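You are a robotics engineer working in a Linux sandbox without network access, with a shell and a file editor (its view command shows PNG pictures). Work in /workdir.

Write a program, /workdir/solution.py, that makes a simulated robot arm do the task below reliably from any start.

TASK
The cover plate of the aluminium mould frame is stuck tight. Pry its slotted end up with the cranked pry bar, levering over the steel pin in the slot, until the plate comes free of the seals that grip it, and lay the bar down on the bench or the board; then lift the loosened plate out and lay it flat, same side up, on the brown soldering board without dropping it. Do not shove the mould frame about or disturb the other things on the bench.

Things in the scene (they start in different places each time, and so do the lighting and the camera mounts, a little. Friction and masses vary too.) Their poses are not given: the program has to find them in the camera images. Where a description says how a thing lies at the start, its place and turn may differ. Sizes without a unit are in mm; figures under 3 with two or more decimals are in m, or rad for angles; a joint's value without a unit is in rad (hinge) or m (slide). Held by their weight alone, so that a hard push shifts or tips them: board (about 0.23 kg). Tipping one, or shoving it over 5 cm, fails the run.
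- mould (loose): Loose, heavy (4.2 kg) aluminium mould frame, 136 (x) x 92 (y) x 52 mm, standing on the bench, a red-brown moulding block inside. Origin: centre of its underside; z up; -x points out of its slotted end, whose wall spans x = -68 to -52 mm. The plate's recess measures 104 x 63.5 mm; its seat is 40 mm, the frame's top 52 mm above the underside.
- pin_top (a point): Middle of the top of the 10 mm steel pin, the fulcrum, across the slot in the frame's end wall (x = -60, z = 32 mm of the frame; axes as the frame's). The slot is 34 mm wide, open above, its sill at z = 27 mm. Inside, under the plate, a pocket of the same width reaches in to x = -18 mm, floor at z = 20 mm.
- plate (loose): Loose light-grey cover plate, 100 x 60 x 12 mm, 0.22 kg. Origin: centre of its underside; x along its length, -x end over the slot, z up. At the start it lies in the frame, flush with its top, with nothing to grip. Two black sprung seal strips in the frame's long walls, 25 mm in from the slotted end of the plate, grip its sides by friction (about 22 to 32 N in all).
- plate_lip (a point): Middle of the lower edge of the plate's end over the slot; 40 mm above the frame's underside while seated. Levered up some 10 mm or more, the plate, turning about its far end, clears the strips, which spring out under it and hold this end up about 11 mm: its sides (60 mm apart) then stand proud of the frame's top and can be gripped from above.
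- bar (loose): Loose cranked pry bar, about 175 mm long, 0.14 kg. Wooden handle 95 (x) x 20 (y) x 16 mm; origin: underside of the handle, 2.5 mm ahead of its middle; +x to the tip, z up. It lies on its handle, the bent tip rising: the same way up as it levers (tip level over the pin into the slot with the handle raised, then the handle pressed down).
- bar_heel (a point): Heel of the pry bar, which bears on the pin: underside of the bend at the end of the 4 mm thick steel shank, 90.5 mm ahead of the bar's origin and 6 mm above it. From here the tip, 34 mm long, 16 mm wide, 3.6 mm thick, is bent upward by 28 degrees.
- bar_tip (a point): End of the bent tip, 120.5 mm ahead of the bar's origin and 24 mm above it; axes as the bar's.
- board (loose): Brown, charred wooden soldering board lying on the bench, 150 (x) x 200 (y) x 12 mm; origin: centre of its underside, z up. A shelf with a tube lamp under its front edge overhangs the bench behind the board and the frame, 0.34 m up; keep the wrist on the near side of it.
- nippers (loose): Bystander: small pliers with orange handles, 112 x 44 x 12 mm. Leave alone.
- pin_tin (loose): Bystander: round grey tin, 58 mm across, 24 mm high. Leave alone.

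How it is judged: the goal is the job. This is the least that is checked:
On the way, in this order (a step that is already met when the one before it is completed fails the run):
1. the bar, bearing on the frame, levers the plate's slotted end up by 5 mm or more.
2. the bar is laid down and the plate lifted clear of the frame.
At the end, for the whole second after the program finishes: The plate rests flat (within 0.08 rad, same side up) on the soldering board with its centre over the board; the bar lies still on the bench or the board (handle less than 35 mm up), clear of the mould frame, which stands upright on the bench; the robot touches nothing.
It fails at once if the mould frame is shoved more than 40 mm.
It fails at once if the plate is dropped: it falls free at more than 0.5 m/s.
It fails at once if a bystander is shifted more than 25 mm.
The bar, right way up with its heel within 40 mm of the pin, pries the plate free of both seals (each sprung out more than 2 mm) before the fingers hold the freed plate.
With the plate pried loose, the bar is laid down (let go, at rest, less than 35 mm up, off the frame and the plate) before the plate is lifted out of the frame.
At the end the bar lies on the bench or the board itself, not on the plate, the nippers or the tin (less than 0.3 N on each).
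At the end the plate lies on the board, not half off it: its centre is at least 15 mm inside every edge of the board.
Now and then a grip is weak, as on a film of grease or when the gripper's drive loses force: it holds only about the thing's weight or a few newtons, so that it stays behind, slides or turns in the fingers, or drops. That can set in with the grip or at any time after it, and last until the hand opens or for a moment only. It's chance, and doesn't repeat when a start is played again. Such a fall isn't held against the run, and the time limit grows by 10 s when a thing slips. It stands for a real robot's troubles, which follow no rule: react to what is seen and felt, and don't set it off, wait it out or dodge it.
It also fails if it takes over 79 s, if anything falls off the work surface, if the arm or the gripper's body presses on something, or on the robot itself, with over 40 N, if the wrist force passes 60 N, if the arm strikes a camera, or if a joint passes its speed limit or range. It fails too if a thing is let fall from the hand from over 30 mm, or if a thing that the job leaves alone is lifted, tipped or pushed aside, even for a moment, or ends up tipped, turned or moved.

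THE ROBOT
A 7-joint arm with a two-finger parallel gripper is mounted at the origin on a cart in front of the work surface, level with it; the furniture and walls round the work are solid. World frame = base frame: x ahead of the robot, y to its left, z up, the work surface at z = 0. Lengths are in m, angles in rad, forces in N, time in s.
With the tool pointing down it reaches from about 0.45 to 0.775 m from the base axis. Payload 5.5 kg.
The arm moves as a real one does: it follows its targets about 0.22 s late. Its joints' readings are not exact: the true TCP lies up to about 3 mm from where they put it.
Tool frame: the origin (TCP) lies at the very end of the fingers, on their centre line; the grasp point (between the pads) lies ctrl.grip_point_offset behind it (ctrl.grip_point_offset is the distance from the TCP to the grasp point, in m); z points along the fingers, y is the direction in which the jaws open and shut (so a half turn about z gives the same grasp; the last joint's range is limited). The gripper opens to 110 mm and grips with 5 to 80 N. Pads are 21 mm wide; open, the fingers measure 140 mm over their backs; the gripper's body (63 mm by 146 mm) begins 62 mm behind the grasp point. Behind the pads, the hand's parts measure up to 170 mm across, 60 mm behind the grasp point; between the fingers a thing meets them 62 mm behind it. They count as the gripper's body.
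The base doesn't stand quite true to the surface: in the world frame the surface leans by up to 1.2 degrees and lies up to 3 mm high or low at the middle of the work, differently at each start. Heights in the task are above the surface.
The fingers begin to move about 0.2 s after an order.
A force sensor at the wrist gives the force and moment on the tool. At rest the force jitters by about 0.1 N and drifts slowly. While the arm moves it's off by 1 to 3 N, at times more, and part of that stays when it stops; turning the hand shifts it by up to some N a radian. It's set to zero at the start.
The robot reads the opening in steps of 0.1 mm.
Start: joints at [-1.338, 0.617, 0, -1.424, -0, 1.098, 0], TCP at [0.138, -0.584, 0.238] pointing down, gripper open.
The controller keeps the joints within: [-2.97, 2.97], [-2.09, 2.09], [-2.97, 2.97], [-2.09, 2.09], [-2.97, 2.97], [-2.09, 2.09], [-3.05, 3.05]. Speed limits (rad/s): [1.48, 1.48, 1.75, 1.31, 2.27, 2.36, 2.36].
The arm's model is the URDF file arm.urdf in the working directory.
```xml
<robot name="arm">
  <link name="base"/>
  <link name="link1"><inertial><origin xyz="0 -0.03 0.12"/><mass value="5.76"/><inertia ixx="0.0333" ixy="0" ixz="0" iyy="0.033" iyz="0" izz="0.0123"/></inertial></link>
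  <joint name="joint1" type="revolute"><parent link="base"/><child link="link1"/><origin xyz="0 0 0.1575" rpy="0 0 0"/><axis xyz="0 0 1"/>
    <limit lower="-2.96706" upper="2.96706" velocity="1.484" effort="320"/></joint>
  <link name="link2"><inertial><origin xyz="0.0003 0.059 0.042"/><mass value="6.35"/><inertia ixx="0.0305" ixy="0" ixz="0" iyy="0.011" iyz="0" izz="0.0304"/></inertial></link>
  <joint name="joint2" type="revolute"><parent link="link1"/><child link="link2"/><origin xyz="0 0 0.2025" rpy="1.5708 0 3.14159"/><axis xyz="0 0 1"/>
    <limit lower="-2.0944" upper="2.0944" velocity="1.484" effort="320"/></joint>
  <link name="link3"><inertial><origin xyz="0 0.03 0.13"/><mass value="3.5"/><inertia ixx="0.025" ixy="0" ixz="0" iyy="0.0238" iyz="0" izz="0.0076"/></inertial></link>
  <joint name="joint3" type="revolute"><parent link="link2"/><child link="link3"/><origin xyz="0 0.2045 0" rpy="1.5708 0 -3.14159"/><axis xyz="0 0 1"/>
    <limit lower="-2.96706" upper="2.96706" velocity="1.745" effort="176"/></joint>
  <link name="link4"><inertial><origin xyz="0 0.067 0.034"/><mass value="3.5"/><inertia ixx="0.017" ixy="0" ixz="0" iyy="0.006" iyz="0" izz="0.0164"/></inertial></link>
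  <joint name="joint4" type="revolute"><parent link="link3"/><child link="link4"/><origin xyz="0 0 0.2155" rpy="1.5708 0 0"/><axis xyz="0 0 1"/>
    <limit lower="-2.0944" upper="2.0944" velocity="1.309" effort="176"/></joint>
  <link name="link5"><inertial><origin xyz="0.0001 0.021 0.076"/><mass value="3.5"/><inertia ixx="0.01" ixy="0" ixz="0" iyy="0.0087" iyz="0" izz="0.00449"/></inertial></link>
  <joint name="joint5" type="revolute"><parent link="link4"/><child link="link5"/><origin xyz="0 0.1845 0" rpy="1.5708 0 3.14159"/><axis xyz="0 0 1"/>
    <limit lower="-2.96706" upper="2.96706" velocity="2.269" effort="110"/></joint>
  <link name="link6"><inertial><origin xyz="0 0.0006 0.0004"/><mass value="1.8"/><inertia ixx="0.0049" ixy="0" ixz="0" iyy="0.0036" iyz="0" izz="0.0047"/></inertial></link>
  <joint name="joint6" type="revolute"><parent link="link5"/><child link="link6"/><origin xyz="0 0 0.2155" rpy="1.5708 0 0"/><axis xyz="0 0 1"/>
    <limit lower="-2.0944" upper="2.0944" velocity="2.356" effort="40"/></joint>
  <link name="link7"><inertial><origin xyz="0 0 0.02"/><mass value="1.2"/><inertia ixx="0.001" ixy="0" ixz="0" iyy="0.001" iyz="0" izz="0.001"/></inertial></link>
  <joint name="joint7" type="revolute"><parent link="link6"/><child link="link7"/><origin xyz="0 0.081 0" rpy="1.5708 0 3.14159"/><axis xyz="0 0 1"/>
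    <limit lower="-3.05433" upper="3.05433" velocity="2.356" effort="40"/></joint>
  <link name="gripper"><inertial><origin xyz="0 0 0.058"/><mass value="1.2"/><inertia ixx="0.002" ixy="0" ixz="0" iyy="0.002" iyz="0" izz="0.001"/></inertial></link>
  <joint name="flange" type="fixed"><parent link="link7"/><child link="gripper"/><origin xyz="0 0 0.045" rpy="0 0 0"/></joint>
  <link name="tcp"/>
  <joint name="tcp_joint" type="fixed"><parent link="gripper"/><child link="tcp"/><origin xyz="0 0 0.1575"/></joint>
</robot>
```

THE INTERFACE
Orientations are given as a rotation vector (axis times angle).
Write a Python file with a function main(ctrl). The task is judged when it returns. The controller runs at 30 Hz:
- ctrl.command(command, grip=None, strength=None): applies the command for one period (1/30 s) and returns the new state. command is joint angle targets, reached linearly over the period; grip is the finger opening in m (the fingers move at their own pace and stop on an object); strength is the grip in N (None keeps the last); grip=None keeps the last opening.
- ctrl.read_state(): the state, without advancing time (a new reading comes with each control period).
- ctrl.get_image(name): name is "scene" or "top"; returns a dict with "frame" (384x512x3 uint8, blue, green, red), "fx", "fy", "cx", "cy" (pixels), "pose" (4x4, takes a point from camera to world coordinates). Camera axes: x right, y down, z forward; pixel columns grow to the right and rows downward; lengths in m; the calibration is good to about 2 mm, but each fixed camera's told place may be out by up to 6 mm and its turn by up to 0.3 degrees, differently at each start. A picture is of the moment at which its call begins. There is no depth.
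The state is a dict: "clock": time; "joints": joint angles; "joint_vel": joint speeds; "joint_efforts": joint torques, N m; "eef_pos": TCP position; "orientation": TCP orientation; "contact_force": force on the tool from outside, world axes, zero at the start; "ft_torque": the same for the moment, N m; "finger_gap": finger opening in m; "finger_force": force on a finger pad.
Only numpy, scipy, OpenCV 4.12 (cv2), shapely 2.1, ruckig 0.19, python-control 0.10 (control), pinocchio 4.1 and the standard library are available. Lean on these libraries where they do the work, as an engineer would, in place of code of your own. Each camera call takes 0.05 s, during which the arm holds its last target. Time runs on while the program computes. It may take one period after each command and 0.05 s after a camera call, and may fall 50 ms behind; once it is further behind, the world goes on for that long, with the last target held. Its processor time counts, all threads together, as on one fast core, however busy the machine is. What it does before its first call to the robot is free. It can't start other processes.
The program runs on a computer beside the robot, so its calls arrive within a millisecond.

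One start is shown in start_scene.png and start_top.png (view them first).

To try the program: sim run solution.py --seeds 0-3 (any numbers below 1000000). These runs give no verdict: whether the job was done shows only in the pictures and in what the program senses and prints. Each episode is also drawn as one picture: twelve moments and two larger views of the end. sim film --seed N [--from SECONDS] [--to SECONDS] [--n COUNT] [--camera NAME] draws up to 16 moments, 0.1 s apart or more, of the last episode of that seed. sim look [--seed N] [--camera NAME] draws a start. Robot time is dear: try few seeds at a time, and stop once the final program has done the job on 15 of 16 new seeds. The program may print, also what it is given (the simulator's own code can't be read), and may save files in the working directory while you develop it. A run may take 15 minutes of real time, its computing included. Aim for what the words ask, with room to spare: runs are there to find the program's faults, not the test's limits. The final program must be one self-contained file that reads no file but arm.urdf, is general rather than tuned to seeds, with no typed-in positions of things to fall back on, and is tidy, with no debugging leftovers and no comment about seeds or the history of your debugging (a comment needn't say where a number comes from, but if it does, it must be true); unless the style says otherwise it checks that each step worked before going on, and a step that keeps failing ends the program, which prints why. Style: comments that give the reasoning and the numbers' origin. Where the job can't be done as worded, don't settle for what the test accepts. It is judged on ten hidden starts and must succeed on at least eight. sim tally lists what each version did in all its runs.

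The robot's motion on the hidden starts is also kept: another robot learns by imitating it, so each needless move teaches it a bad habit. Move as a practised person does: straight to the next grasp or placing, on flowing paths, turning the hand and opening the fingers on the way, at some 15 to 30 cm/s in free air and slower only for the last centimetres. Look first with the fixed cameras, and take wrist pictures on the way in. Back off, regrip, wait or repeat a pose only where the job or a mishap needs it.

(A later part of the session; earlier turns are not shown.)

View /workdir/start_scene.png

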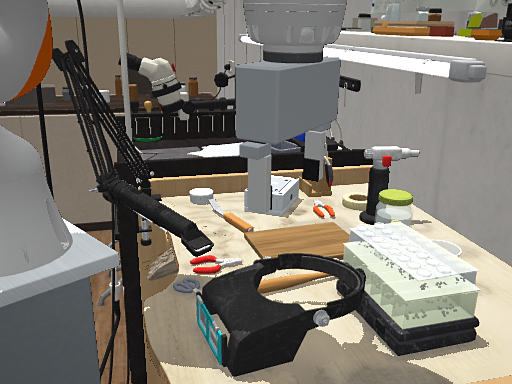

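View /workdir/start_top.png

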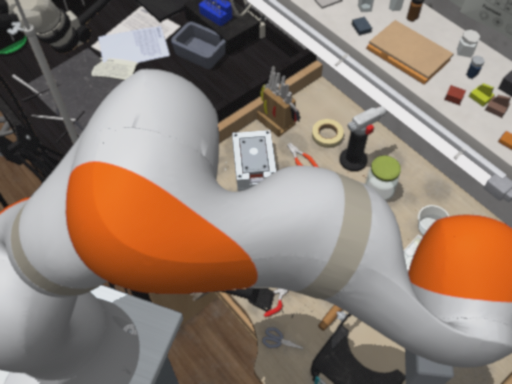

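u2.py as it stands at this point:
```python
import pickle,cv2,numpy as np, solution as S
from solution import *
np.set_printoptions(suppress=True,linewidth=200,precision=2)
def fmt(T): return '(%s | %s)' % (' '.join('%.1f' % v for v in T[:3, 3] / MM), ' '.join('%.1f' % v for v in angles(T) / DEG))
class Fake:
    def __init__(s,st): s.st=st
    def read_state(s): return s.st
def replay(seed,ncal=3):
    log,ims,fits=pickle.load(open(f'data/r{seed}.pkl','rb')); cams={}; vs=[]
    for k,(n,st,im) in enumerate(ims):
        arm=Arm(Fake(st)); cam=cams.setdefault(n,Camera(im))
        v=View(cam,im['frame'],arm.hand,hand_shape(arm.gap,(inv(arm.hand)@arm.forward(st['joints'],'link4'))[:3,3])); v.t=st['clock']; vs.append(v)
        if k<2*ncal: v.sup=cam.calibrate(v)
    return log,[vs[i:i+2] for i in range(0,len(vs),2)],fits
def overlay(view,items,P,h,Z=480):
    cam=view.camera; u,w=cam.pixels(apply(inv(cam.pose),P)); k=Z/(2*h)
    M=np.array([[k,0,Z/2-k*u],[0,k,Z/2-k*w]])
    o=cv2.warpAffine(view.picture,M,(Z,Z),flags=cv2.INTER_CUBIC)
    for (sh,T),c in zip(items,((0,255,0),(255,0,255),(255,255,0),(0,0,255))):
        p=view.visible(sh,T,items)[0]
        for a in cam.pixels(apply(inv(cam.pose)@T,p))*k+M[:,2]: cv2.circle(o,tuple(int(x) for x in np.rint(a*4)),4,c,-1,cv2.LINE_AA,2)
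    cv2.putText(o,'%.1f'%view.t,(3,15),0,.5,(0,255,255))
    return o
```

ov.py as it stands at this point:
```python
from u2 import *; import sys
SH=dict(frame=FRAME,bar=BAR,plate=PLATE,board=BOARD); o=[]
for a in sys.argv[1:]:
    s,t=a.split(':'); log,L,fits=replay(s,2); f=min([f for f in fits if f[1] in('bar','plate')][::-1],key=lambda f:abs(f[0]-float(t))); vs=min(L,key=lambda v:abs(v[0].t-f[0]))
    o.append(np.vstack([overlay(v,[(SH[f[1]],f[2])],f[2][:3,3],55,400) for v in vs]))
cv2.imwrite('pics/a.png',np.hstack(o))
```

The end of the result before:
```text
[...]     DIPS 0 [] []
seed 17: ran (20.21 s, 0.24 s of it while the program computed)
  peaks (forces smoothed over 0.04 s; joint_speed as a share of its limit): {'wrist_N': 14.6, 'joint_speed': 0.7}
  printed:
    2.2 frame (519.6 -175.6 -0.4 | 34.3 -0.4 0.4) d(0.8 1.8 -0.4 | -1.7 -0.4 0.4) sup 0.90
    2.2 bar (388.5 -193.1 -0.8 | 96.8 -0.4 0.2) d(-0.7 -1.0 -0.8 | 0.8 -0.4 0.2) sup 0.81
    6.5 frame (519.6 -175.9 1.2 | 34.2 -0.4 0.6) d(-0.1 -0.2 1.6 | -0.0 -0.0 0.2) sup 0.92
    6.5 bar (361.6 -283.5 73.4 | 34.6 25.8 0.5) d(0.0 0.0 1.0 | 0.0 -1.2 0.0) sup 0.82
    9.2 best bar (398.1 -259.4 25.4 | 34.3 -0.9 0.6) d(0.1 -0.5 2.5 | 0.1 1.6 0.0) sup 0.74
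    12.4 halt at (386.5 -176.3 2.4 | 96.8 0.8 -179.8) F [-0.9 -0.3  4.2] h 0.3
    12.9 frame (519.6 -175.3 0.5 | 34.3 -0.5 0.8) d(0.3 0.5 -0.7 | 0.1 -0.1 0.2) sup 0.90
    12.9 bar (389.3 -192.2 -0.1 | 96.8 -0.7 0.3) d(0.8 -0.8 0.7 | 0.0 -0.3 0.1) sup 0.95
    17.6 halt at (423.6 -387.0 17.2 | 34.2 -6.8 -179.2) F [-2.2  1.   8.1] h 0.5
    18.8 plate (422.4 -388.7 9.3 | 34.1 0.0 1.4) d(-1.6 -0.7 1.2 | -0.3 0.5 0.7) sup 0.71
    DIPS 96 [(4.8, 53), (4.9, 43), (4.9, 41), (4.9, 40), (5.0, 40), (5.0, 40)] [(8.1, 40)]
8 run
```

```bash
cd /workdir; grep -c Done log.txt; cat > audit.py <<'E'
from u2 import *; import sys
from shapely import Point
o=[]
for s in sys.argv[1:]:
    log,L,fits=replay(s,4); g=lambda k:np.array([x[2][k] for x in log]); t=g('clock'); fr=[f[2] for f in fits if f[1]=='frame'][-1]
    m=(t>L[1][0].t)&(t<L[2][0].t); F=np.array([np.convolve(c,np.ones(5)/5,'same') for c in (g('contact_force')@fr[:3,:3]).T]).T[m]
    tin,_=search(L[0][0],.02,[("grey",0,0,48,48,1.6),("grey",0,0,90,90,-1.6)],[0]); b=BAR.footprint(fits[1][2])
    f0=locate(L[0][1:],FRAME,fr,dict(x=.003,y=.003,yaw=.03))[0];f1=locate(L[3][1:],FRAME,fr,dict(x=.003,y=.003,yaw=.03))[0]
    m2=(t>L[3][0].t)&(g('eef_pos')[:,2]>.04)
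    print(s,'pry Fz %.1f..%.1f Fx %.1f..%.1f'%(F[:,2].min(),F[:,2].max(),F[:,0].min(),F[:,0].max()),'| plate pick |F| %.1f'%norm(g('contact_force')[m2],axis=1).max(),'| bar to tin %.0f frame %.0f board %.0f'%(1e3*b.distance(Point(tin[:2,3]))-29,1e3*b.distance(FRAME.footprint(fr)),1e3*b.distance(BOARD.footprint(fits[2][2]))),'| frame moved',fmt(inv(f0)@f1))
    a,b=L[0][1].picture[150:270,140:380],L[-1][1].picture[150:270,140:380]; o.append(cv2.resize(np.vstack([b,cv2.absdiff(a,b)]),None,fx=2,fy=2))
cv2.imwrite('pics/a.png',np.vstack([np.hstack(o[i:i+4]) for i in range(0,len(o),4)]))
E
python3 audit.py 10 11 12 13 14 15 16 17; ls -t pics | grep "_15.png"
```

View /workdir/pics/a.png

```bash
cd /workdir; sed -n '/^# -* the arm/,$p' solution.py; awk 'length>120{print FILENAME": "FNR" "length}' solution.py
```

```text
8
10 pry Fz -2.0..8.8 Fx -2.2..2.1 | plate pick |F| 4.1 | bar to tin 49 frame 34 board 4 | frame moved (0.1 0.4 0.0 | 0.2 -0.0 0.0)
11 pry Fz -1.6..5.7 Fx -0.8..1.7 | plate pick |F| 3.6 | bar to tin 25 frame 38 board 78 | frame moved (-0.2 0.2 0.0 | -0.2 0.0 0.0)
12 pry Fz -1.6..3.7 Fx -1.2..2.4 | plate pick |F| 4.4 | bar to tin 31 frame 39 board 74 | frame moved (-0.1 -0.0 0.0 | 0.0 0.0 0.0)
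13 pry Fz -1.7..2.9 Fx -0.1..3.6 | plate pick |F| 4.0 | bar to tin 51 frame 31 board 58 | frame moved (0.1 0.0 0.0 | 0.1 0.0 -0.0)
14 pry Fz -1.9..3.5 Fx -0.6..2.8 | plate pick |F| 4.5 | bar to tin 26 frame 39 board 45 | frame moved (0.5 0.1 0.0 | 0.1 0.0 0.0)
15 pry Fz -1.2..5.6 Fx -1.0..2.2 | plate pick |F| 4.2 | bar to tin 32 frame 46 board 49 | frame moved (0.3 0.0 -0.0 | 0.0 -0.0 0.0)
16 pry Fz -1.7..6.2 Fx -1.1..2.2 | plate pick |F| 3.4 | bar to tin 55 frame 78 board 31 | frame moved (0.1 0.0 0.0 | 0.0 0.0 -0.0)
17 pry Fz -1.7..3.4 Fx -0.7..2.5 | plate pick |F| 4.4 | bar to tin 39 frame 41 board 25 | frame moved (0.0 0.2 -0.0 | 0.2 -0.0 0.0)
film_50_15.png
```

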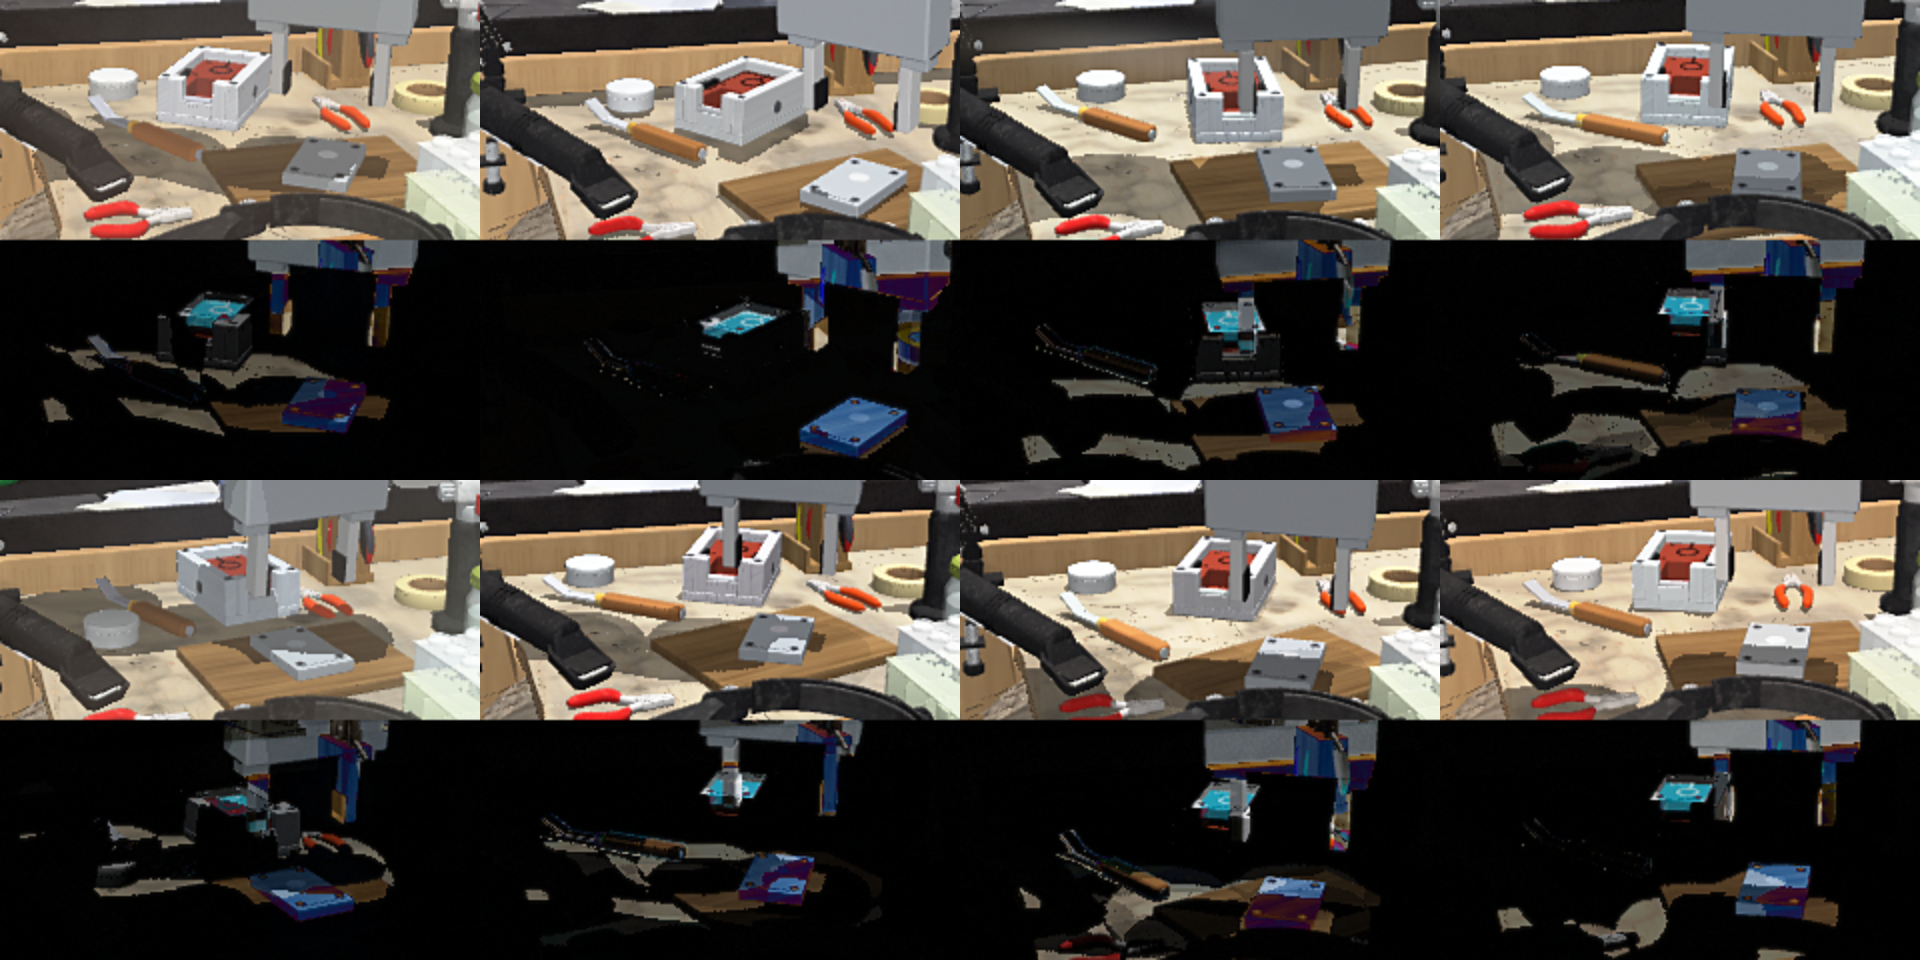

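```text
# ---------------------------------------------------------------- the arm

FAST, NEAR, SLOW = 0.2, 0.08, 0.04  # mean speeds, m/s; a leg peaks at 1.5 times its mean
CREEP = 0.006  # m/s, for touching down
TURN_RATE = 1.1  # mean, rad/s
ELBOW_LIMIT = 2.06  # 0.03 rad inside the joint's range
TOUCH, BUMP, CRASH = 3, 8, 35  # N; the sensor errs by 1 to 3 N in motion, and 40 N is the most allowed


class Arm:
    def __init__(self, ctrl):
        self.ctrl = ctrl
        self.model = pin.buildModelFromUrdf("arm.urdf")
        self.data = self.model.createData()
        self.state = ctrl.read_state()
        self.q = np.array(self.state["joints"])
        self.tare = np.zeros(3)
        self.grip_width = None  # while something is held

    @property
    def hand(self):
        return self.forward(self.state["joints"])

    @property
    def target(self):
        return self.forward(self.q)

    @property
    def gap(self):
        return self.state["finger_gap"]

    @property
    def force(self):
        return self.state["contact_force"] - self.tare

    def forward(self, q, link="tcp"):
        pin.framesForwardKinematics(self.model, self.data, np.asarray(q))
        return self.data.oMf[self.model.getFrameId(link)].homogeneous.copy()

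    def solve(self, T):
        """Joint angles for a hand pose, near the present ones. Joint 3 rests, which keeps the elbow up."""
        q, tcp = self.q.copy(), self.model.getFrameId("tcp")
        for _ in range(30):
            error = np.concatenate(difference(self.forward(q), T))
            if norm(error) < 1e-6:
                break
            J = pin.computeFrameJacobian(self.model, self.data, q, tcp, pin.LOCAL_WORLD_ALIGNED)
            J[:, 2] = 0
            step = J.T @ np.linalg.solve(J @ J.T + 1e-6 * np.eye(6), error)
            q += step / max(1, np.abs(step).max() / 0.3)
        return q

    def reaches(self, T):
        q = np.abs(self.solve(T))
        return q[3] < ELBOW_LIMIT and (q < self.model.upperPositionLimit - 0.02).all()

    def step(self, T=None, grip=None, strength=None):
        """One control period toward hand pose T, within the joints' range and 85 % of their speed."""
        if T is not None:
            limit = self.model.upperPositionLimit - 0.015
            change = np.clip(self.solve(T), -limit, limit) - self.q
            self.q = self.q + change / max(1, np.abs(change / (0.85 * PERIOD * self.model.velocityLimit)).max())
        self.state = self.ctrl.command(self.q, grip, strength)

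    def path(self, legs, tool):
        """Hand poses, one a period, that take the tool (a pose in the hand) through legs of (pose, speed[, turn rate]).

        Each leg starts while the one before is dying away, which rounds the corners and keeps the hand moving.
        """
        start = last = self.target @ tool
        plan, q, end, previous = [], self.q, 0.0, 0.0
        for goal, speed, *rate in legs:
            shift, turn = difference(last, goal)
            q_goal = self.solve(goal @ inv(tool))
            duration = max(0.4, norm(shift) / speed, norm(turn) / (rate[0] if rate else TURN_RATE),
                           np.abs((q_goal - q) / (0.48 * self.model.velocityLimit)).max())
            begin = end - 0.5 * min(previous, duration)
            plan.append((begin, duration, shift, turn))
            last, q, end, previous = goal, q_goal, begin + duration, duration
        for t in np.arange(PERIOD, end + PERIOD, PERIOD):
            T = start.copy()
            for begin, duration, shift, turn in plan:
                u = np.clip((t - begin) / duration, 0, 1)
                share = u * u * (3 - 2 * u)
                T[:3, 3] += share * shift
                T[:3, :3] = pin.exp3(share * turn) @ T[:3, :3]
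            yield T @ inv(tool)

    def creep(self, depth):
        """Hand poses that go on straight down, slowly enough to touch."""
        start = self.target
        for down in np.arange(0, depth, CREEP * PERIOD):
            yield raised(start, -down)

    def catch_up(self):
        """The last target, until the lagging arm has all but reached it."""
        for _ in range(20):
            if norm(difference(self.hand, self.target)[0]) < 1.2 * MM:
                return
            yield self.target

    def move(self, *legs, tool=pose(), creep=0.0, until=None, fingers=None):
        """Follow the legs, then creep down if asked. Returns True if the contact test until() stopped the move.

        fingers() gives the keywords of any order to the fingers on the way.
        """
        for T in itertools.chain(self.path(legs, tool), self.creep(creep), self.catch_up()):
            self.step(T, **(fingers() if fingers else {}))
            if until and until():
                self.halt()
                return True
            if norm(self.force) > CRASH:
                self.halt()
                raise Failure("the hand ran into something")
            if self.grip_width and self.gap < self.grip_width - 3 * MM:
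                raise Mishap("it slipped out of the pads")
        return False

    def halt(self):
        """Stop where the hand is now: its target runs 0.22 s ahead and would press on."""
        here = self.hand
        for _ in range(2):
            self.step(here)

    def await_fingers(self, periods):
        """Wait out the fingers' delay, then their travel."""
        for period in range(30):
            before = self.gap
            self.step()
            if period >= periods and abs(self.gap - before) < 1 * MM:
                break

    def release(self, opening):
        """Open, easing up as the fingers part so that their tips cannot drag."""
        self.grip_width = None
        for _ in range(4):
            self.step(grip=opening)
        self.step(raised(self.target, 2 * MM))
        self.await_fingers(2)

    def grip(self, width, strength):
        self.step(grip=0, strength=strength)
        self.await_fingers(7)
        if abs(self.gap - width) > 3 * MM:
            raise Mishap(f"the fingers closed to {self.gap / MM:.0f} mm, not {width / MM:.0f} mm")
        if self.state["finger_force"] < strength / 4:
            raise Mishap("the grip feels weak")
        self.grip_width = width


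# ---------------------------------------------------------------- the job

TRIES = 4
FOUND = 0.5  # least colour score, and least support, that count as finding a thing
SURE = 0.7  # support that needs no second look
FAINT = 0.4  # least support for a thing that is half hidden, or grey on grey
CLEAR_HEIGHT = 85 * MM  # of the fingertips, to pass over the frame and the raised plate (63 mm)
CARRY = 55 * MM  # the bar's heel then passes 9 mm above the frame, and any fall is short

# At the start the arm hides the work from the top camera. From these poses on the way in, both
# cameras see the work and the hand, and the wrist stays short of the shelf.
LOOKOUTS = [pose(x, y, z, yaw=90 * DEG) @ HAND_DOWN for x, y, z in ((0.43, -0.35, 0.19), (0.46, -0.35, 0.24))]

HEEL = pose(90.5 * MM, 0, 6 * MM)
BAR_GRIP = pose(17 * MM, 0, 8 * MM)  # about the balance point, so that the pads have no moment to hold
BAR_WIDTH, BAR_OPEN, BAR_FORCE = 20 * MM, 40 * MM, 60
PLAY, PLATE_FORCE = 9 * MM, 40  # the play is between each open finger and the plate
EASY_FORCE = 10  # for setting down: a thing that lands early slides in the pads instead of loading the wrist
PROPPED = 0.11  # rad: 11 mm over the plate's 100 mm


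def plate_at(slope):
    """Pose of the plate in the mould frame, with its far end on the seat."""
    return pose(50 * MM, 0, 40 * MM, pitch=slope) @ pose(x=-50 * MM)


def heel_at(x, z, pitch):
    """Pose of the bar's heel in the mould frame, from mm and degrees; at 28 degrees the tip is level."""
    return pose(x * MM, 0, z * MM, pitch=pitch * DEG)


OVER_SLOT = heel_at(-114, 63, 17)  # 11 mm above the frame's top
AT_SLOT = heel_at(-108, 37, 28)  # the tip is 6 mm outside the wall
OVER_PIN = heel_at(-92, 33.3, 28)  # between the pin (32) and the plate (40), erring toward the harmless pin
INSERTED = heel_at(-58.5, 33, 28)
BITING = heel_at(-58.5, 31, 20)  # 1 mm low, which the pads take up, so that the heel surely bears on the pin
LEVERED = heel_at(-57, 31, -2)  # the lip is 15 mm up, 5 mm more than frees it
FREEING_PITCH = 2 * DEG  # of the bar, with the lip 12 mm up
EASED = heel_at(-60, 34, 17)  # off the pin, and 4 mm under the propped plate
WITHDRAWN = heel_at(-108, 36, 17)


def hand_on_bar(lean, roll=0.0):
    """The hand's pose on the bar, the lowest corner of the open fingers 4 mm above the handle's underside."""
    depth = 4 * MM - 10.5 * MM * abs(lean) - 30 * MM * abs(roll)
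    return BAR_GRIP @ pose(roll=roll) @ pose(pitch=lean) @ pose(z=-depth) @ HAND_DOWN


def squared_up(hand, thing, pivot=pose()):
    """A thing's pose in the hand once the pads have centred and aligned it."""
    T = inv(hand @ HAND_DOWN) @ thing @ pivot
    return HAND_DOWN @ pose(T[0, 3], 0, T[2, 3], pitch=angles(T)[1]) @ inv(pivot)


def attempt(what, step, recover):
    """Run a step; after a mishap, take stock and run it again."""
    for count in range(TRIES):
        try:
            if count:
                recover()
            return step()
        except Mishap as mishap:
            print(f"{what}: {mishap}")
    raise Failure(f"{what} went wrong {TRIES} times")


class Job:
    def __init__(self, ctrl):
        self.ctrl, self.arm = ctrl, Arm(ctrl)
        self.cameras = {}
        self.lookouts = itertools.cycle(LOOKOUTS)
        self.overview = None  # the pictures of the survey
        self.frame = self.bar = self.plate = self.board = None  # poses in the world
        self.bar_home = None  # where the bar lay, and so a place known to be free
        self.held = None  # the bar's pose in the hand
        self.aim = 0.0  # correction to the tip's height, learnt from a blocked insertion
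        self.pried = False
        self.wary = False  # the next thing to be gripped has fallen

    def run(self):
        attempt("finding the things", self.survey, self.cameras.clear)
        attempt("prying with the bar", self.use_bar, self.refind_bar)
        attempt("moving the plate", self.move_plate, self.refind_plate)

    # -------- looking

    def look(self, calibrate=True):
        """Pictures from both cameras, the top one first."""
        arm, views = self.arm, []
        for name in ("top", "scene"):
            arm.state = self.ctrl.read_state()
            image = self.ctrl.get_image(name)
            camera = self.cameras.setdefault(name, Camera(image))
            elbow = (inv(arm.hand) @ arm.forward(arm.state["joints"], "link4"))[:3, 3]
            views.append(View(camera, image["frame"], arm.hand, hand_shape(arm.gap, elbow)))
            if calibrate:
                camera.calibrate(views[-1])
        return views

    def look_from_afar(self):
        self.arm.move(*self.way_up(), (next(self.lookouts), FAST))
        self.arm.tare = np.array(self.arm.state["contact_force"])
        return self.look()

    def survey(self):
        self.arm.step(grip=BAR_OPEN)
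        views = self.overview = self.look_from_afar()

        def find(name, shape, height, patches, turn=360, least=FOUND):
            guess, score = search(views[0], height, patches, range(0, turn, 6))
            T, support = locate(views, shape, raised(guess, -height), LYING)
            if score < FOUND or support < least:
                raise Mishap(f"cannot make out the {name}")
            return T

        self.frame = find("mould frame", FRAME, 52 * MM, FRAME_LOOK)
        self.bar = self.bar_home = find("bar", BAR, 10 * MM, BAR_LOOK)
        self.board = find("board", BOARD, 8 * MM, BOARD_LOOK, 180, 0.3)  # clutter hides part of its outline

    def plate_is_propped(self, views):
        """Judged by the red moulding block: it must show under the raised lip, but not where the plate's top should be."""
        def share_at_odds(points, red):
            seen = np.concatenate([view.is_red(apply(self.frame, points * MM), [(FRAME, self.frame)]) for view in views])
            return np.sum(seen != red) / max(len(seen), 10)  # a few points alone prove nothing

        under_lip = box([-50], np.linspace(-8, 8, 7), (44, 45.5, 47))
        top = box(np.linspace(-30, 40, 8), np.linspace(-22, 22, 5), [56])
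        return share_at_odds(under_lip, True) < 0.5 and share_at_odds(top, False) < 0.15

    def bar_on_pin(self, views, pitches):
        """The bar's pose and support, supposing that its heel rests on the pin at about one of the pitches."""
        guesses = [self.frame @ heel_at(-57, 32, pitch) @ inv(HEEL) for pitch in pitches]
        screens = [(FRAME, self.frame), (PLATE, self.frame @ plate_at(PROPPED))]
        return locate_best(views, BAR, guesses, dict(x=2 * MM, y=1 * MM, yaw=1 * DEG, pitch=3 * DEG),
                           screens=screens, pivot=HEEL)

    def find_fallen(self, views, shape, guesses, spread, **options):
        def outside_frame(T):
            return not FRAME.contains(apply(inv(self.frame) @ T, shape.points), 4 * MM)

        return locate_best(views, shape, guesses, spread, outside_frame, screens=[(FRAME, self.frame)], **options)

    # -------- picking and placing

    def hand_is_over(self, T, within=25 * MM):
        return norm(difference(self.arm.hand, T)[0][:2]) < within

    def way_up(self):
        """The leg, if one is needed, that takes the empty hand straight up clear of things."""
        rise = CLEAR_HEIGHT - self.arm.target[2, 3]
        return [(raised(self.arm.target, rise), FAST)] if rise > 10 * MM else []

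    def reach_for(self, grasp, opening):
        """Bring the open fingers round a thing; should they touch down, stand off again."""
        arm = self.arm
        x, y, _ = (inv(grasp) @ arm.target)[:3, 3]
        # What lies round a thing that has fallen is not known, so there the last centimetre is felt for.
        creep = 10 * MM if self.wary else 0.0
        if abs(y) < 6 * MM and abs(x) < 30 * MM:  # already astride it
            legs = [(raised(grasp, creep), NEAR)]
        else:
            standoff = max(30 * MM, 60 * MM - grasp[2, 3])
            legs = [*self.way_up(), (raised(grasp, standoff), FAST), (raised(grasp, creep), standoff / 0.7)]

        def touched():
            return self.hand_is_over(grasp) and arm.force[2] > 2 * TOUCH

        def open_when_clear():
            return dict(grip=opening) if arm.hand[2, 3] > 55 * MM else {}

        if arm.move(*legs, creep=creep, until=touched, fingers=open_when_clear):
            arm.step(raised(arm.target, 1 * MM))
        self.wary = False

    def set_down(self, legs, goal, tool, opening):
        """Carry the tool through the legs, lower it to the goal until it is felt to land, and let go."""
        arm = self.arm

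        def height():
            return -difference(arm.hand @ tool, goal)[0][2]

        def over_goal():
            return norm(difference(arm.hand @ tool, goal)[0][:2]) < 15 * MM

        def landed():
            # A light touch too high up is one end of a thing that has turned in the pads: let it turn back.
            return over_goal() and arm.force[2] > (TOUCH if height() < 5 * MM else 1.5 * BUMP)

        arm.move(*legs, (raised(goal, CARRY), FAST), (raised(goal, 3.5 * MM), NEAR), tool=tool, creep=12 * MM,
                 until=landed, fingers=lambda: dict(strength=EASY_FORCE) if over_goal() else {})
        arm.release(opening)

    # -------- the bar

    def in_slot(self, bar):
        shift, _ = difference(bar @ HEEL, self.frame @ BITING)
        return norm(shift) < 25 * MM and abs(shift[2]) < 12 * MM

    def bar_is_stowed(self):
        """It lies on the bench or the board, clear of the frame and of the plate's place."""
        outline, middle = BAR.footprint(self.bar), (self.bar @ BAR_GRIP)[2, 3] - self.bar_home[2, 3]
        on_bench = middle < 14 * MM and abs(angles(self.bar)[1]) < 4 * DEG
        on_board = middle < 26 * MM and BOARD.footprint(self.board).contains(outline)
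        return ((on_bench or on_board) and outline.distance(FRAME.footprint(self.frame)) > 5 * MM
                and outline.distance(Point(self.board[:2, 3])) > 70 * MM)

    def use_bar(self):
        if self.pried and self.bar_is_stowed():
            return
        self.pick_bar()
        in_slot = self.in_slot(self.bar)
        if not self.pried:
            if not in_slot:
                self.bring_bar()
            self.lever(in_slot)
            in_slot = True
        self.lay_bar(in_slot)
        views = self.look()
        self.frame, _ = locate(self.overview + views, FRAME, self.frame, LYING, NARROW)
        self.bar, support = locate(views, BAR, self.bar_home, LYING)
        self.check_plate(views)
        if support < FOUND:
            raise Mishap("the bar is not where it was laid")
        if not self.pried:
            raise Mishap("the plate did not stay up")

    def check_plate(self, views):
        self.pried = self.pried and self.plate_is_propped(views)
        self.plate = self.frame @ plate_at(PROPPED)

    def pick_bar(self):
        """Grip the handle from above. Close to the base the elbow folds to its stop, so there the
        hand leans toward the tip (for levering) or rolls outward (for picking) as little as will do."""
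        arm = self.arm
        lean = next((a for a in np.arange(0, 25, 2) * DEG if all(
            arm.reaches(self.frame @ heel @ inv(HEEL) @ hand_on_bar(a)) for heel in (LEVERED, WITHDRAWN))), None)
        if lean is None:
            raise Failure("the slot is out of reach")
        self.reach_for(self.bar @ hand_on_bar(lean, self.least_roll(self.bar, hand_on_bar(lean))), BAR_OPEN)
        arm.grip(BAR_WIDTH, BAR_FORCE)
        self.held = squared_up(arm.hand, self.bar, BAR_GRIP)

    def least_roll(self, bar, hand):
        for roll in sorted(np.arange(-12, 13) * DEG, key=abs):
            if all(self.arm.reaches(raised(bar, h) @ pose(roll=roll) @ hand) for h in (0, CARRY)):
                return roll
        raise Failure("the bar is out of reach")

    def carry_start(self):
        """The leg that lifts the held bar straight up to its carrying height."""
        heel = self.arm.target @ self.held @ HEEL
        return raised(heel, max(30 * MM, CARRY + (self.bar_home @ HEEL)[2, 3] - heel[2, 3])), FAST

    def check_hold(self, views):
        """Measure the bar's pose in the hand afresh. Returns whether it is still well held."""
        expected, options = self.arm.hand @ self.held, dict(screens=[(FRAME, self.frame)], pivot=BAR_GRIP)
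        bar, support = locate(views, BAR, expected, GRIPPED, **options)
        if support < SURE:
            guesses = [expected @ BAR_GRIP @ pose(z=z * MM, pitch=pitch * DEG) @ inv(BAR_GRIP)
                       for z in (-6, 0) for pitch in (-36, -20, -8, 0, 8, 20, 36)]
            bar, support = locate_best(views, BAR, [bar, *guesses], GRIPPED, **options)
        if support < FAINT:
            return False
        self.held = inv(self.arm.hand) @ bar
        shift, turn = difference(expected @ BAR_GRIP, bar @ BAR_GRIP)
        return norm(shift) < 6 * MM and norm(turn) < 5 * DEG

    def bring_bar(self):
        """Carry the tip to the mouth of the slot and take aim: here hand, bar and slot are seen side by side."""
        arm = self.arm
        arm.move(self.carry_start(), (self.frame @ OVER_SLOT, FAST), (self.frame @ AT_SLOT, NEAR), tool=self.held @ HEEL)
        views = self.look()
        self.frame, _ = locate(self.overview + views, FRAME, self.frame, LYING, NARROW, [(BAR, arm.hand @ self.held)])
        if not self.check_hold(views):
            self.lay_bar(in_slot=False)
            raise Mishap("the bar shifted in the fingers")

    def lever(self, in_slot):
        """Slide the tip under the plate and, in the same movement, press the handle down over the pin."""
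        arm, frame, tool = self.arm, self.frame, self.held @ HEEL

        def heel():
            return inv(frame) @ arm.hand @ tool

        def blocked():
            return heel()[0, 3] < INSERTED[0, 3] - 4 * MM and arm.force @ frame[:3, 0] < -BUMP

        if in_slot and heel()[0, 3] > INSERTED[0, 3] - 4 * MM:
            legs = [(frame @ BITING @ pose(pitch=angles(heel())[1] - angles(BITING)[1]), SLOW)]
        else:
            legs = [] if in_slot else [(raised(frame @ OVER_PIN, self.aim), SLOW)]
            legs += [(raised(frame @ INSERTED, self.aim), SLOW), (frame @ BITING, SLOW, 0.25)]
        if arm.move(*legs, (frame @ LEVERED, SLOW, 0.25), tool=tool, until=blocked):
            # The tip reaches the pin with the heel at -97 mm and the plate's end with it at -84 mm.
            self.aim += 2 * MM if heel()[0, 3] < -89 * MM else -2 * MM
            arm.move((frame @ AT_SLOT, NEAR), tool=tool)
            self.lay_bar(in_slot=False)
            raise Mishap("the tip did not go under the plate")
        # With the heel on the pin and the tip under the plate, the bar's slope tells how far the plate has risen.
        bar, support = self.bar_on_pin(self.look(), (-2, 6, 14, 22))
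        if support < FAINT or angles(inv(frame) @ bar)[1] > FREEING_PITCH:
            raise Mishap("the bar gave way in the fingers")
        self.pried = True

    def lay_bar(self, in_slot):
        if in_slot:
            legs = [(self.frame @ EASED, NEAR, 0.6), (self.frame @ WITHDRAWN, NEAR), (self.frame @ OVER_SLOT, FAST)]
        else:
            legs = [self.carry_start()]
        goal = self.bar_home @ pose(roll=self.least_roll(self.bar_home, inv(self.held)))
        self.set_down(legs, goal @ HEEL, self.held @ HEEL, BAR_OPEN)
        self.bar = self.bar_home

    def refind_bar(self):
        """Let go, and look for the bar under the hand; failing that, stand back and search."""
        self.arm.release(BAR_OPEN)
        self.arm.move()
        views = self.look(calibrate=False)
        bar, support = self.bar_on_pin(views, range(-10, 23, 8))
        if support < SURE or not self.hand_is_over(bar @ BAR_GRIP):
            bar, support = locate(views, BAR, self.bar_home, LYING)
        if support < SURE:
            views, self.wary = self.look_from_afar(), True
            seen, _ = search(views[0], 10 * MM, BAR_LOOK)
            spread = {**FALLEN, "roll": 0.5 * DEG}  # the handle settles on one of its flats
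            fallen = self.find_fallen(views, BAR, fallen_poses(views[0], seen, BAR_LIES, 8 * MM), spread, pivot=BAR_GRIP)
            bar, support = best_of([fallen, self.bar_on_pin(views, range(-10, 23, 8))])
            if support < FOUND:
                raise Mishap("cannot make out the bar")
        self.bar = bar
        if self.pried and self.bar_is_stowed():
            self.check_plate(views)
        elif tilt(bar) > 45 * DEG:
            raise Failure("the bar has fallen on its side, and the hand cannot turn it back")

    # -------- the plate

    def plate_is_laid(self):
        on_board = inv(self.board) @ self.plate
        return (tilt(on_board) < 0.08 and abs(on_board[2, 3] - 12 * MM) < 6 * MM
                and BOARD.footprint(self.board).contains(PLATE.footprint(self.plate)))

    def plate_grasp(self):
        """The hand's pose, the plate's turn under it and the width gripped.

        From above, as near the balance point as gives the pads 3.3 mm of the plate's sides while the
        fingertips stay 2 mm (twice the usual error) above what lies under them; across the plate's
        ends only if its sides cannot be had.
        """
        floors = [(FRAME.footprint(pose()), 52 * MM), (BOARD.footprint(inv(self.frame) @ self.board), 12 * MM)]
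        for (across, width), shift in itertools.product(((0, 60), (90, 100)), (0, -8, 8, -18, 18)):
            turn = pose(yaw=across * DEG)
            if not -10 * DEG < angles(self.plate @ turn)[0] < 170 * DEG:  # the half turn that suits the last joint
                turn = turn @ pose(yaw=np.pi)
            plate = inv(self.frame) @ self.plate @ turn
            sides = apply(plate, box([shift], (-width / 2, width / 2), [12]) * MM)
            place = pose(*sides.mean(0)[:2], yaw=angles(plate)[0])
            fingers = MultiPoint(apply(place, box((-12, 12), (-width / 2 - 25, width / 2 + 25), [0]) * MM)[:, :2])
            lowest = max([0] + [top for outline, top in floors if outline.intersects(fingers.convex_hull)]) + 2 * MM
            edge = sides[:, 2].min()
            grasp = self.frame @ raised(place, max(lowest, edge - 9 * MM)) @ HAND_DOWN
            if edge - lowest > 3.3 * MM and self.arm.reaches(grasp):
                return grasp, turn, width * MM
        raise Failure("the plate lies where it cannot be gripped")

    def move_plate(self):
        if self.plate_is_laid():
            return
        grasp, turn, width = self.plate_grasp()
        arm, plate, opening = self.arm, self.plate @ turn, min(width + 2 * PLAY, 110 * MM)
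        self.reach_for(grasp, opening)
        arm.grip(width, PLATE_FORCE)
        held = squared_up(arm.hand, plate)
        # The frame shows the bench's lean better than the thin board does, and its height as well.
        x, y, z = (inv(self.frame) @ self.board)[:3, 3]
        goal = self.frame @ pose(x, y, z / 2 + 12 * MM, yaw=angles(inv(self.frame) @ plate)[0])
        self.set_down([(raised(arm.hand @ held, 35 * MM), NEAR)], goal, held, opening)
        arm.move(*self.way_up())
        self.plate, support = locate(self.look(calibrate=False), PLATE, goal @ inv(turn),
                                     {**LYING, "pitch": 2 * DEG, "roll": 2 * DEG})
        if support < FAINT or not self.plate_is_laid():
            raise Mishap("the plate is not flat on the board")

    def refind_plate(self):
        """Let go, and look for the plate under the hand; failing that, stand back and search."""
        lost_over_seat = self.hand_is_over(self.frame, 15 * MM)
        self.arm.release(np.clip(self.arm.gap + 2 * PLAY, 78 * MM, 110 * MM))
        self.arm.move()
        self.plate = self.frame @ plate_at(PROPPED)
        if lost_over_seat and self.plate_is_propped(self.look(calibrate=False)):
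            return
        views, self.wary = self.look_from_afar(), True
        seen, score = search(views[0], 36 * MM, PLATE_LOOK, range(0, 180, 2))
        if score < 0.62:  # any grey patch scores 0.5; the screw heads make up the rest
            raise Mishap("cannot see the plate's top; it may have fallen upside down")
        plate, support = self.find_fallen(views, PLATE, fallen_poses(views[0], seen, PLATE_LIES, 12 * MM), FALLEN)
        if FRAME.footprint(self.frame).contains(Point(plate[:2, 3])):
            # Likeliest here, hence the bonus: its far end is back on the seat, the other on the seals or the end wall.
            guesses = [self.plate] + [self.frame @ pose(x=-slid * MM) @ plate_at(12 / (102 - slid)) for slid in range(5, 45, 5)]
            seated, seated_support = locate_best(views, PLATE, guesses, dict(x=2 * MM, y=0.3 * MM), screens=[(FRAME, self.frame)])
            plate, support = best_of([(plate, support), (seated, seated_support + 0.05)])
        if support < FAINT:
            raise Mishap("cannot make out the plate")
        self.plate = plate


def main(ctrl):
    try:
        Job(ctrl).run()
    except Failure as failure:
        print(f"Stopped: {failure}.")
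    else:
        print("Done: the plate lies on the board and the bar is laid down.")
solution.py: 141 123
solution.py: 656 123
solution.py: 658 121
solution.py: 806 121
solution.py: 861 121
solution.py: 934 128
solution.py: 935 130
```

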